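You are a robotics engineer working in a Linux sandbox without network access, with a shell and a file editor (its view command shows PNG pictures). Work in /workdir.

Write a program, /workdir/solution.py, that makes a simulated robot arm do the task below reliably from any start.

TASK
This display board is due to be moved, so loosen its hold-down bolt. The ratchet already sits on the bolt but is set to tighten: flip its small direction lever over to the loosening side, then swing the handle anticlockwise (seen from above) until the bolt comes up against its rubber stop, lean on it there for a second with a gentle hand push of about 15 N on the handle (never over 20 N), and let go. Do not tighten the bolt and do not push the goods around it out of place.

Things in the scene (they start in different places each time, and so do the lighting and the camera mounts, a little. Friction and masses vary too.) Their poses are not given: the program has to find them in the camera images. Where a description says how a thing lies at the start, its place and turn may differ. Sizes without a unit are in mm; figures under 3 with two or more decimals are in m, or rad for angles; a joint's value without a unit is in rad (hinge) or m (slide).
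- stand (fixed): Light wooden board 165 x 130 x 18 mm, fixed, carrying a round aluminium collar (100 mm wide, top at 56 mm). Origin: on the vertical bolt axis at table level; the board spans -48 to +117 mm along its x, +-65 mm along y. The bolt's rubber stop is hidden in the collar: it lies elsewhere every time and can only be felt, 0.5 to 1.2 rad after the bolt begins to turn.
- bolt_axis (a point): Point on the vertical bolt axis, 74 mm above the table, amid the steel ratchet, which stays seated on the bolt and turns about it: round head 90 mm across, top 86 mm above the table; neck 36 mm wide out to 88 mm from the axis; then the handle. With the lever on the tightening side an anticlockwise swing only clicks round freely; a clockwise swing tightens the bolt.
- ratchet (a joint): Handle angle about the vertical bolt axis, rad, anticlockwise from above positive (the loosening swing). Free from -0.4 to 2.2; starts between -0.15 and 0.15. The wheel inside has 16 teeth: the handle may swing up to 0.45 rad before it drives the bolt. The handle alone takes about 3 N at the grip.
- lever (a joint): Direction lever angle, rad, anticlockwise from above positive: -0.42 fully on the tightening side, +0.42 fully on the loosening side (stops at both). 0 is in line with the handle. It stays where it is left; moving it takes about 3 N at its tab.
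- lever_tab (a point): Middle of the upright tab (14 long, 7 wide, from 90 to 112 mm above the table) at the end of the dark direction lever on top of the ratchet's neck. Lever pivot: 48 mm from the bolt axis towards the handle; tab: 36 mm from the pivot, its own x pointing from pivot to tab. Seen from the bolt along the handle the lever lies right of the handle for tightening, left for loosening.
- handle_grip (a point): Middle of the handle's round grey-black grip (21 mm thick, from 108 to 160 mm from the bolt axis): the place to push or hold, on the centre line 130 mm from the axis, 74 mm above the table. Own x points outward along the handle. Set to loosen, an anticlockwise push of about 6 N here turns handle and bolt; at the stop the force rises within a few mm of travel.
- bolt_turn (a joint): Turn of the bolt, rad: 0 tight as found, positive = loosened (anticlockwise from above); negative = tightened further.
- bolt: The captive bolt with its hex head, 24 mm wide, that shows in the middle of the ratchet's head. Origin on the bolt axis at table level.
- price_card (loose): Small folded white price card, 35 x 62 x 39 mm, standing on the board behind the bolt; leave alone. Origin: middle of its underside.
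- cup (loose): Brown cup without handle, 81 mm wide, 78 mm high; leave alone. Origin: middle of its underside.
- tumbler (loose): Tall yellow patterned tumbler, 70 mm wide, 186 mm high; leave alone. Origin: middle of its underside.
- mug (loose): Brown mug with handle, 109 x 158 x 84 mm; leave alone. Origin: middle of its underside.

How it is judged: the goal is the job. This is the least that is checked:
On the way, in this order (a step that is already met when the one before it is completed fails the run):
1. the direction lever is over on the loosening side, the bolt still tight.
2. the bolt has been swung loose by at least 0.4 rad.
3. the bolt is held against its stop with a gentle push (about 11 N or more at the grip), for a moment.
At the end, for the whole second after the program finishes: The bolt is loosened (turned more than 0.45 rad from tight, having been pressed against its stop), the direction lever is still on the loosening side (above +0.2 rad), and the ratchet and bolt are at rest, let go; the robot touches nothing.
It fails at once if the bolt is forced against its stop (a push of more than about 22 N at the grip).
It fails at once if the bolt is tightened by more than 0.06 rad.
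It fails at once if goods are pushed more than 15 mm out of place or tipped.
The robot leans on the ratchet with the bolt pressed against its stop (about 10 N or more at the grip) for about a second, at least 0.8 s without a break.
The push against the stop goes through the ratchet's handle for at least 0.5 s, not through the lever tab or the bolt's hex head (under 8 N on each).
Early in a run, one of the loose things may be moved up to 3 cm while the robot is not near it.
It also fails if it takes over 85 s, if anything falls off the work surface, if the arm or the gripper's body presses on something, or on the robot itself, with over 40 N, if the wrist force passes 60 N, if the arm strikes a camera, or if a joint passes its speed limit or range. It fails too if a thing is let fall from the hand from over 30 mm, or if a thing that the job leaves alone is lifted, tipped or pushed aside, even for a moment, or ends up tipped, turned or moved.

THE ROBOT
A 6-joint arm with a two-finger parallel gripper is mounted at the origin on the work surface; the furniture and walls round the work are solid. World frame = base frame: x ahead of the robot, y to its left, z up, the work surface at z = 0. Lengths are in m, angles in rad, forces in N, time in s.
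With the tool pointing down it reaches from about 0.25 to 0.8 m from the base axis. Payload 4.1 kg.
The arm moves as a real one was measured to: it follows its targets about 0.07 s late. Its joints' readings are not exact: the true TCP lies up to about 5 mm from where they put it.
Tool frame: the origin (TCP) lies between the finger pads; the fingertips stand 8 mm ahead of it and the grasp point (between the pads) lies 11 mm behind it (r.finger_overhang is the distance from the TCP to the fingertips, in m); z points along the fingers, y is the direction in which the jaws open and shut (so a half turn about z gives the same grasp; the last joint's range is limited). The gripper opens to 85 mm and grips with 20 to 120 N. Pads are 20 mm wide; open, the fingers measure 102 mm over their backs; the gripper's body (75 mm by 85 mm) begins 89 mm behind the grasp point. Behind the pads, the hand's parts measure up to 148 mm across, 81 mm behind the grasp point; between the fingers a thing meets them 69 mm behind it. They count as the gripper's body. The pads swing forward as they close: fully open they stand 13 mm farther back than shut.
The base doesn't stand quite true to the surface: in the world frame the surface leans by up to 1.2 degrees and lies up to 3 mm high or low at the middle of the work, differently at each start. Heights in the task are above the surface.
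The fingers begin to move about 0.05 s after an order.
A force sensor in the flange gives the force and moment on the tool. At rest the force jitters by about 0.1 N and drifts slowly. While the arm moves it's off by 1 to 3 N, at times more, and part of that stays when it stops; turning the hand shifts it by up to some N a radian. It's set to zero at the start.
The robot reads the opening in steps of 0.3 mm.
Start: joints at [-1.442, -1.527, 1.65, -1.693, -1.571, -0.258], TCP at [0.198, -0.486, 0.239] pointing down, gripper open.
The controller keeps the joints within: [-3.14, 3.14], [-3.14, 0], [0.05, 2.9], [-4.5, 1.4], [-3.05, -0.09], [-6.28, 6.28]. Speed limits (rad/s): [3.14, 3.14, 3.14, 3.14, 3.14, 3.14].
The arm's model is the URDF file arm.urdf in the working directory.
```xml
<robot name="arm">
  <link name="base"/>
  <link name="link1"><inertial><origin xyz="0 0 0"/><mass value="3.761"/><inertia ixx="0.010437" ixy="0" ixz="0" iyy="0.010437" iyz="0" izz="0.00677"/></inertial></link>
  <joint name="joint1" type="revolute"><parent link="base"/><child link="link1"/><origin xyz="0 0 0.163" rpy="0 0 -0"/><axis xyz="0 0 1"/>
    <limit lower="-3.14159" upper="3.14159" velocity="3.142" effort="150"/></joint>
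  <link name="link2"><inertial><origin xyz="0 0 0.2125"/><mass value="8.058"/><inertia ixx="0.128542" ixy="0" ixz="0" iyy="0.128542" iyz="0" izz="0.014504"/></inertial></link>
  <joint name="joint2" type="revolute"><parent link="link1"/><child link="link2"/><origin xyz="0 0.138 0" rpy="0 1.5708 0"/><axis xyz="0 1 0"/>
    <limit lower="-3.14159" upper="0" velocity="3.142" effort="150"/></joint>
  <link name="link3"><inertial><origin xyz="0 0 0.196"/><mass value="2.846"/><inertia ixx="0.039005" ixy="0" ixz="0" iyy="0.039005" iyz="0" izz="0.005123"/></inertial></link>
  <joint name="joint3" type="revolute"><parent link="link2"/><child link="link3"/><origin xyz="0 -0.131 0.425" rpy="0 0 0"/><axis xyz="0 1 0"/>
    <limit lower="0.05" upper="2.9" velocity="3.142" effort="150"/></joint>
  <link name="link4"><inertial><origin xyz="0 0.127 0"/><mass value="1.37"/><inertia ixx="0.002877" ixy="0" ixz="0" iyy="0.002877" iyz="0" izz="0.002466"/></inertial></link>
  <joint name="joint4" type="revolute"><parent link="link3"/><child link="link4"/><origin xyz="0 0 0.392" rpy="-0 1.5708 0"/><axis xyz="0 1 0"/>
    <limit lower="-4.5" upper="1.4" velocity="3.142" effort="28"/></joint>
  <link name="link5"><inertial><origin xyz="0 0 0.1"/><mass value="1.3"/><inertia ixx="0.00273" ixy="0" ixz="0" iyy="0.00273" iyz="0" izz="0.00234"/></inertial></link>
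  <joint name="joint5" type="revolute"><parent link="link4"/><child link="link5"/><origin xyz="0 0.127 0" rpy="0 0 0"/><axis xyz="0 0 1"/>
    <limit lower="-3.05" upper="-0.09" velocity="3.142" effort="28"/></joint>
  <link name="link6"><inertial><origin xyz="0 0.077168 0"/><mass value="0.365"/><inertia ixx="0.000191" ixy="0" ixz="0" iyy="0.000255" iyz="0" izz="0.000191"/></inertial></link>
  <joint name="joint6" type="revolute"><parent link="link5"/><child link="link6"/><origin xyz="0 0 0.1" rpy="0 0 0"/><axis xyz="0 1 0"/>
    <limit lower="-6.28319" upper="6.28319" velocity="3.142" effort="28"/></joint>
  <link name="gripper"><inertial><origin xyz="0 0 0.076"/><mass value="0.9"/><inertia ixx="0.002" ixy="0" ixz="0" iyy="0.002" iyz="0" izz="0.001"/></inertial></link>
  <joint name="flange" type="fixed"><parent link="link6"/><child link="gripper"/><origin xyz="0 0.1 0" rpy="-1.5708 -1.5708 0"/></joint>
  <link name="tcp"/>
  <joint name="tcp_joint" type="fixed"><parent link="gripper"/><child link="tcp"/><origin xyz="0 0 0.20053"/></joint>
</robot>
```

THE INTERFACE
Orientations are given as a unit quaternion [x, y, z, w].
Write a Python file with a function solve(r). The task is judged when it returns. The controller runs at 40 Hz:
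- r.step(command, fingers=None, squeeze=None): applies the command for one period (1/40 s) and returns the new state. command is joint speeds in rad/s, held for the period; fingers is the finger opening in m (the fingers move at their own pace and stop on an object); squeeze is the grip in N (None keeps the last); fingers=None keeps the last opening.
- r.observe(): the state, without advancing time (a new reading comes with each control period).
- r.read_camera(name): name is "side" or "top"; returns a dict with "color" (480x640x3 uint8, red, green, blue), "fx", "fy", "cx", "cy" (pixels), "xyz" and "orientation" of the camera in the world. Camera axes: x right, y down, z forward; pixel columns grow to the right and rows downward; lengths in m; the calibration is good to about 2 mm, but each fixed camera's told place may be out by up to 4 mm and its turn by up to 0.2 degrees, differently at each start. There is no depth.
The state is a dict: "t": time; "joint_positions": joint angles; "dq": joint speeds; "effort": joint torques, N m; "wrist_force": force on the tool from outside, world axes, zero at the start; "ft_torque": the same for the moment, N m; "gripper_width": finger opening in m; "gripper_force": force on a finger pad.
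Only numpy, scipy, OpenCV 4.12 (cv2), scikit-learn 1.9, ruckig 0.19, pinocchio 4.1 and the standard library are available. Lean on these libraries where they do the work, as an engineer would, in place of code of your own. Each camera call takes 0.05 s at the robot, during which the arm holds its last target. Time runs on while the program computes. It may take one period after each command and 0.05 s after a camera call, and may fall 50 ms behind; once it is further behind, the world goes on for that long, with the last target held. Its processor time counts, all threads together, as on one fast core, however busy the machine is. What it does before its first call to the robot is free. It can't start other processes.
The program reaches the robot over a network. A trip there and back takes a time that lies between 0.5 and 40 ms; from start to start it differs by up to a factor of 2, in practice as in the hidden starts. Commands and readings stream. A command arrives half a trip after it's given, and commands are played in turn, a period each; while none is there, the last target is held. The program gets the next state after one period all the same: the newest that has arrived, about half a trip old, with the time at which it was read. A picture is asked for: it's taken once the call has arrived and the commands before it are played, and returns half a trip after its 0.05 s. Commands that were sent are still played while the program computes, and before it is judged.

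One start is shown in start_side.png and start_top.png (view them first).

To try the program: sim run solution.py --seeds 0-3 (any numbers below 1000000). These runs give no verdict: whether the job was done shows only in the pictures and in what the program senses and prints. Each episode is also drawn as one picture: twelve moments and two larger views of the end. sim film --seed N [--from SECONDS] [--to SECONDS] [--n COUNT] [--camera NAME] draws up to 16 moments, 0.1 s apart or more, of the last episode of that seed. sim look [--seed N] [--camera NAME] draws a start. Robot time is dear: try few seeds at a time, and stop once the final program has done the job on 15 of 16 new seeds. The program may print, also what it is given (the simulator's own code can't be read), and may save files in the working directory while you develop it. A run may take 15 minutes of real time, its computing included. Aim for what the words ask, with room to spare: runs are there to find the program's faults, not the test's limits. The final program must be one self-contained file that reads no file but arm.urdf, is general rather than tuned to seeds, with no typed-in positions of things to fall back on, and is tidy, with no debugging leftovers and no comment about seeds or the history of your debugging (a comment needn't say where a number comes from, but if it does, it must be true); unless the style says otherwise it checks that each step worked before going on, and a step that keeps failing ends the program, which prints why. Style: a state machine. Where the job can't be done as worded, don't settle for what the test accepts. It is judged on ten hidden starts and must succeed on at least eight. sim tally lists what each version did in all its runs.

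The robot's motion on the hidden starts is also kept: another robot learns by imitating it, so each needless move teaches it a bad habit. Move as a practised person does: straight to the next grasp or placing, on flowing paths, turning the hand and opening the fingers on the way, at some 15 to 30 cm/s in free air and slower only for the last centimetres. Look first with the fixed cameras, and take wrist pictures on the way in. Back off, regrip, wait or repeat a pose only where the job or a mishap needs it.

```bash
cd /workdir; ls -la; sim --help; nproc
```

View /workdir/start_side.png

View /workdir/start_top.png

```text
total 840
drwxr-xr-x  3 agent agent   4096 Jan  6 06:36 .
drwxr-xr-x 23 root  root    4096 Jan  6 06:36 ..
-rw-r--r--  1 agent agent   2854 Jan  1  1970 arm.urdf
drwxr-xr-x  2 agent agent   4096 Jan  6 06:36 pics
-rw-r--r--  1 agent agent 447868 Jan  1  1970 start_side.png
-rw-r--r--  1 agent agent 389431 Jan  1  1970 start_top.png
usage: sim [-h] {run,look,film,tally} ...

positional arguments:
  {run,look,film,tally}

options:
  -h, --help            show this help message and exit
4
```

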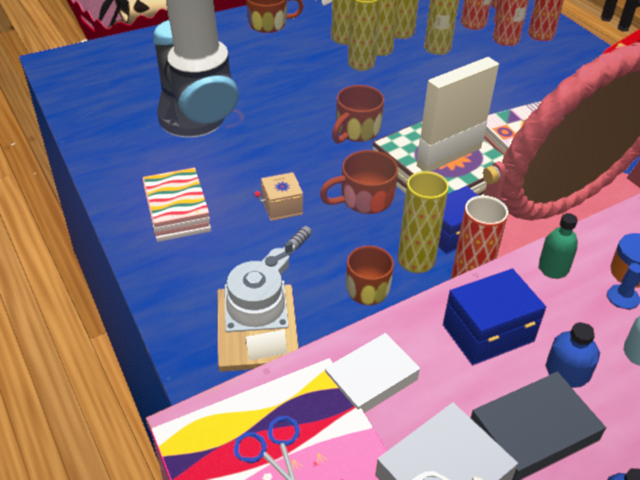

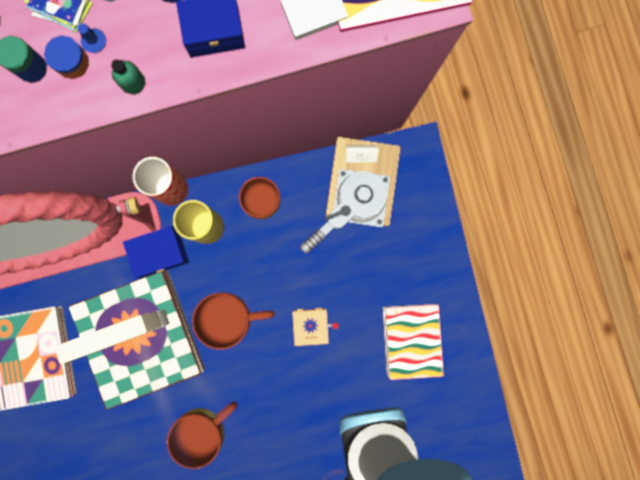

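```bash
cd /workdir; for c in run look film tally; do sim $c --help; done; ls pics; cat arm.urdf | head -5; sim look --seed 1; sim look --seed 2 --camera top; ls pics; python -c "import cv2,scipy,sys;print(sys.version)"
```

```text
usage: sim run [-h] [--seeds SEEDS] [--film] program

positional arguments:
  program

options:
  -h, --help     show this help message and exit
  --seeds SEEDS
  --film
usage: sim look [-h] [--seed SEED] [--camera CAMERA]

options:
  -h, --help       show this help message and exit
  --seed SEED
  --camera CAMERA
usage: sim film [-h] [--seed SEED] [--from START] [--to STOP] [--n N]
                [--camera CAMERA]

options:
  -h, --help       show this help message and exit
  --seed SEED
  --from START
  --to STOP
  --n N
  --camera CAMERA
usage: sim tally [-h] [program]

positional arguments:
  program

options:
  -h, --help  show this help message and exit
<robot name="arm">
  <link name="base"/>
  <link name="link1"><inertial><origin xyz="0 0 0"/><mass value="3.761"/><inertia ixx="0.010437" ixy="0" ixz="0" iyy="0.010437" iyz="0" izz="0.00677"/></inertial></link>
  <joint name="joint1" type="revolute"><parent link="base"/><child link="link1"/><origin xyz="0 0 0.163" rpy="0 0 -0"/><axis xyz="0 0 1"/>
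    <limit lower="-3.14159" upper="3.14159" velocity="3.142" effort="150"/></joint>
picture: /workdir/pics/look_1.png
picture: /workdir/pics/look_2.png
look_1.png
look_2.png
3.13.15 (main, Aug  5 2026, 12:25:43) [GCC 15.3.0]
```

View /workdir/pics/look_1.png

View /workdir/pics/look_2.png

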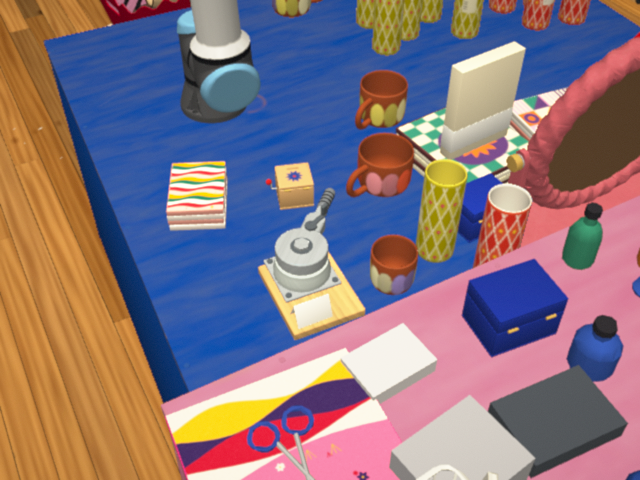

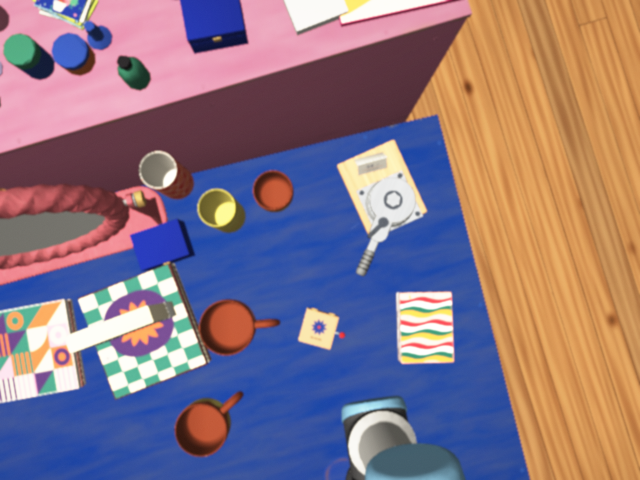

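```bash
cd /workdir; mkdir -p dev data; cat > dev/grab.py <<'E'
import pickle, numpy as np, time
def solve(r):
    s=r.observe(); print(s, r.finger_overhang, [a for a in dir(r) if not a.startswith('_')])
    d={n:r.read_camera(n) for n in('top','side')}
    for n in d: print(n,{k:v for k,v in d[n].items() if k!='color'})
    print(r.observe()['t'])
    pickle.dump(d,open('data/g_%d.pkl'%int(time.time()*1000),'wb'))
E
sim run dev/grab.py --seeds 0-11 2>&1 | head -60; ls data pics
```

```text
seed 0: ran (1.43 s)
  peaks (forces smoothed over 0.04 s; joint_speed as a share of its limit): {'wrist_N': 0.02, 'joint_speed': 0.0}
  printed:
    {'t': 0.0, 'joint_positions': array([-1.4421  , -1.527096,  1.649604, -1.6932  , -1.5708  , -0.258108]), 'dq': array([ 3.95766989e-04, -2.73294813e-04,  4.17091337e-04, -1.00340612e-03,
            3.45727364e-05,  2.75110059e-05]), 'effort': array([-1.76798815e-01, -2.42867651e+01, -2.29872351e+01, -2.54546962e+00,
           -8.37960926e-03,  9.35639417e-03]), 'wrist_force': array([0., 0., 0.]), 'ft_torque': array([-3.74850963e-05, -5.27427280e-04,  3.19046247e-04]), 'gripper_force': 0.0, 'gripper_width': 0.08553999999999999} 0.008 ['MotionError', 'finger_overhang', 'observe', 'read_camera', 'step']
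    top {'fx': 685.4975639965587, 'fy': 685.4975639965587, 'cx': 312.27586507546727, 'cy': 242.93694541529462, 'xyz': array([0.44591678, 0.12744178, 1.40223218]), 'orientation': array([ 0.70823877, -0.70550299,  0.01451155, -0.02127896])}
    side {'fx': 761.6422924447666, 'fy': 761.6422924447666, 'cx': 308.52673898390356, 'cy': 217.43273991461308, 'xyz': array([ 1.42190286, -0.12544148,  0.98154855]), 'orientation': array([ 0.72380873,  0.56182378, -0.24629394, -0.31590229])}
    0.125
seed 1: ran (1.43 s)
  peaks (forces smoothed over 0.04 s; joint_speed as a share of its limit): {'wrist_N': 0.02, 'joint_speed': 0.0}
  printed:
    {'t': 0.0, 'joint_positions': array([-1.4421  , -1.527096,  1.649604, -1.6932  , -1.5708  , -0.258096]), 'dq': array([-0.0004144 ,  0.00031882, -0.00098844,  0.00054389,  0.00090687,
            0.00050644]), 'effort': array([ 4.29438388e-01, -2.47279934e+01, -2.29301093e+01, -2.52458677e+00,
            4.70262589e-02,  2.17436855e-02]), 'wrist_force': array([0., 0., 0.]), 'ft_torque': array([0.00611318, 0.00407522, 0.00230351]), 'gripper_force': 0.0, 'gripper_width': 0.08553999999999999} 0.008 ['MotionError', 'finger_overhang', 'observe', 'read_camera', 'step']
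    top {'fx': 685.4975639965587, 'fy': 685.4975639965587, 'cx': 312.27586507546727, 'cy': 242.93694541529462, 'xyz': array([0.47081356, 0.13313525, 1.39710979]), 'orientation': array([-7.00267005e-01,  7.13850674e-01, -6.57704285e-03,  2.81341080e-04])}
    side {'fx': 761.6422924447666, 'fy': 761.6422924447666, 'cx': 308.52673898390356, 'cy': 217.43273991461308, 'xyz': array([ 1.45561222, -0.10820275,  0.98935362]), 'orientation': array([ 0.72022642,  0.56694358, -0.25291532, -0.30964936])}
    0.125
seed 2: ran (1.42 s)
  peaks (forces smoothed over 0.04 s; joint_speed as a share of its limit): {'wrist_N': 0.02, 'joint_speed': 0.0}
  printed:
    {'t': 0.0, 'joint_positions': array([-1.4421  , -1.527096,  1.649604, -1.6932  , -1.5708  , -0.258096]), 'dq': array([ 0.00012202, -0.00041436,  0.0003074 ,  0.00034092,  0.00048346,
           -0.0004285 ]), 'effort': array([-3.17158156e-01, -2.42458500e+01, -2.29964385e+01, -2.54961010e+00,
           -1.34811282e-02, -1.68721168e-02]), 'wrist_force': array([0., 0., 0.]), 'ft_torque': array([-9.38442808e-05,  8.88111799e-04,  6.69719292e-04]), 'gripper_force': 0.0, 'gripper_width': 0.08553999999999999} 0.008 ['MotionError', 'finger_overhang', 'observe', 'read_camera', 'step']
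    top {'fx': 685.4975639965587, 'fy': 685.4975639965587, 'cx': 312.27586507546727, 'cy': 242.93694541529462, 'xyz': array([0.42719274, 0.1052951 , 1.42217607]), 'orientation': array([-0.69633219,  0.71721668, -0.01202782,  0.02402176])}
    side {'fx': 761.6422924447666, 'fy': 761.6422924447666, 'cx': 308.52673898390356, 'cy': 217.43273991461308, 'xyz': array([ 1.44009826, -0.1294486 ,  0.99888248]), 'orientation': array([ 0.73089567,  0.55479408, -0.23891079, -0.31767385])}
    0.1167
seed 3: ran (1.42 s)
  peaks (forces smoothed over 0.04 s; joint_speed as a share of its limit): {'wrist_N': 0.02, 'joint_speed': 0.0}
  printed:
    {'t': 0.0, 'joint_positions': array([-1.4421  , -1.527096,  1.649604, -1.6932  , -1.5708  , -0.258096]), 'dq': array([-0.00067861,  0.00027451, -0.00026893,  0.0013685 , -0.00059454,
           -0.00070683]), 'effort': array([-5.49503896e-01, -2.46896805e+01, -2.29568429e+01, -2.50604735e+00,
           -2.80395861e-02, -3.31020509e-03]), 'wrist_force': array([0., 0., 0.]), 'ft_torque': array([-0.00481257,  0.00075378,  0.00366874]), 'gripper_force': 0.0, 'gripper_width': 0.08553999999999999} 0.008 ['MotionError', 'finger_overhang', 'observe', 'read_camera', 'step']
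    top {'fx': 685.4975639965587, 'fy': 685.4975639965587, 'cx': 312.27586507546727, 'cy': 242.93694541529462, 'xyz': array([0.41955556, 0.11632918, 1.4147314 ]), 'orientation': array([-0.70232636,  0.71132722, -0.01566322,  0.02249305])}
    side {'fx': 761.6422924447666, 'fy': 761.6422924447666, 'cx': 308.52673898390356, 'cy': 217.43273991461308, 'xyz': array([ 1.4013114 , -0.12470543,  1.01022768]), 'orientation': array([ 0.72833654,  0.56924931, -0.22326855, -0.30924465])}
    0.1167
seed 4: ran (1.43 s)
  peaks (forces smoothed over 0.04 s; joint_speed as a share of its limit): {'wrist_N': 0.02, 'joint_speed': 0.0}
  printed:
    {'t': 0.0, 'joint_positions': array([-1.4421  , -1.527096,  1.649604, -1.6932  , -1.5708  , -0.258096]), 'dq': array([ 3.00654677e-05,  3.09667686e-04, -3.05478532e-04, -6.37457512e-04,
           -7.57461443e-04, -5.27167262e-05]), 'effort': array([ 3.57927554e-01, -2.48911795e+01, -2.29374247e+01, -2.51442112e+00,
           -5.26134707e-03, -1.27540459e-02]), 'wrist_force': array([0., 0., 0.]), 'ft_torque': array([ 0.00085371, -0.00159673,  0.00747189]), 'gripper_force': 0.0, 'gripper_width': 0.08553999999999999} 0.008 ['MotionError', 'finger_overhang', 'observe', 'read_camera', 'step']
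    top {'fx': 685.4975639965587, 'fy': 685.4975639965587, 'cx': 312.27586507546727, 'cy': 242.93694541529462, 'xyz': array([0.46554862, 0.13601695, 1.39741436]), 'orientation': array([-0.69595812,  0.71774547, -0.01882621,  0.01137137])}
    side {'fx': 761.6422924447666, 'fy': 761.6422924447666, 'cx': 308.52673898390356, 'cy': 217.43273991461308, 'xyz': array([ 1.44093761, -0.10378657,  0.99879965]), 'orientation': array([ 0.71190969,  0.57940254, -0.24531493, -0.31192608])}
    0.125
seed 5: ran (1.42 s)
  peaks (forces smoothed over 0.04 s; joint_speed as a share of its limit): {'wrist_N': 0.02, 'joint_speed': 0.0}
  printed:
    {'t': 0.0, 'joint_positions': array([-1.4421  , -1.527096,  1.649604, -1.6932  , -1.5708  , -0.258108]), 'dq': array([ 3.20047798e-04,  8.31662076e-04, -3.65161231e-04, -6.86793433e-04,
            2.90282050e-06,  2.17873657e-05]), 'effort': array([-2.95290745e-01, -2.41519785e+01, -2.30400399e+01, -2.53580074e+00,
           -3.50081385e-02,  1.07809290e-02]), 'wrist_force': array([0., 0., 0.]), 'ft_torque': array([-0.00719088, -0.00252911, -0.00061348]), 'gripper_force': 0.0, 'gripper_width': 0.08553999999999999} 0.008 ['MotionError', 'finger_overhang', 'observe', 'read_camera', 'step']
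    top {'fx': 685.4975639965587, 'fy': 685.4975639965587, 'cx': 312.27586507546727, 'cy': 242.93694541529462, 'xyz': array([0.4224479 , 0.10654395, 1.42380461]), 'orientation': array([-0.69988181,  0.7135975 , -0.01623444,  0.02608625])}
    side {'fx': 761.6422924447666, 'fy': 761.6422924447666, 'cx': 308.52673898390356, 'cy': 217.43273991461308, 'xyz': array([ 1.45251352, -0.13541141,  0.98308474]), 'orientation': array([ 0.72922449,  0.55102306, -0.24363096, -0.32442131])}
    0.125
seed 6: ran (1.43 s)
  peaks (forces smoothed over 0.04 s; joint_speed as a share of its limit): {'wrist_N': 0.02, 'joint_speed': 0.0}
  printed:
    {'t': 0.0, 'joint_positions': array([-1.4421  , -1.527096,  1.649604, -1.6932  , -1.5708  , -0.258096]), 'dq': array([-3.56657501e-04,  5.45186064e-04,  4.46845175e-04, -4.71566078e-04,
           -1.52051346e-05,  2.25922696e-04]), 'effort': array([ 2.72427379e-01, -2.45969787e+01, -2.29642450e+01, -2.50477129e+00,
            4.07617602e-02,  1.03929404e-02]), 'wrist_force': array([0., 0., 0.]), 'ft_torque': array([ 0.00088942, -0.00481225,  0.00331823]), 'gripper_force': 0.0, 'gripper_width': 0.08553999999999999} 0.008 ['MotionError', 'finger_overhang', 'observe', 'read_camera', 'step']
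data:
g_1799217417034.pkl
g_1799217417231.pkl
g_1799217417662.pkl
g_1799217417717.pkl
g_1799217421288.pkl
g_1799217421721.pkl
g_1799217422186.pkl
g_1799217422228.pkl
g_1799217425452.pkl
g_1799217426264.pkl
g_1799217426490.pkl
g_1799217426564.pkl

pics:
look_1.png
look_2.png
```

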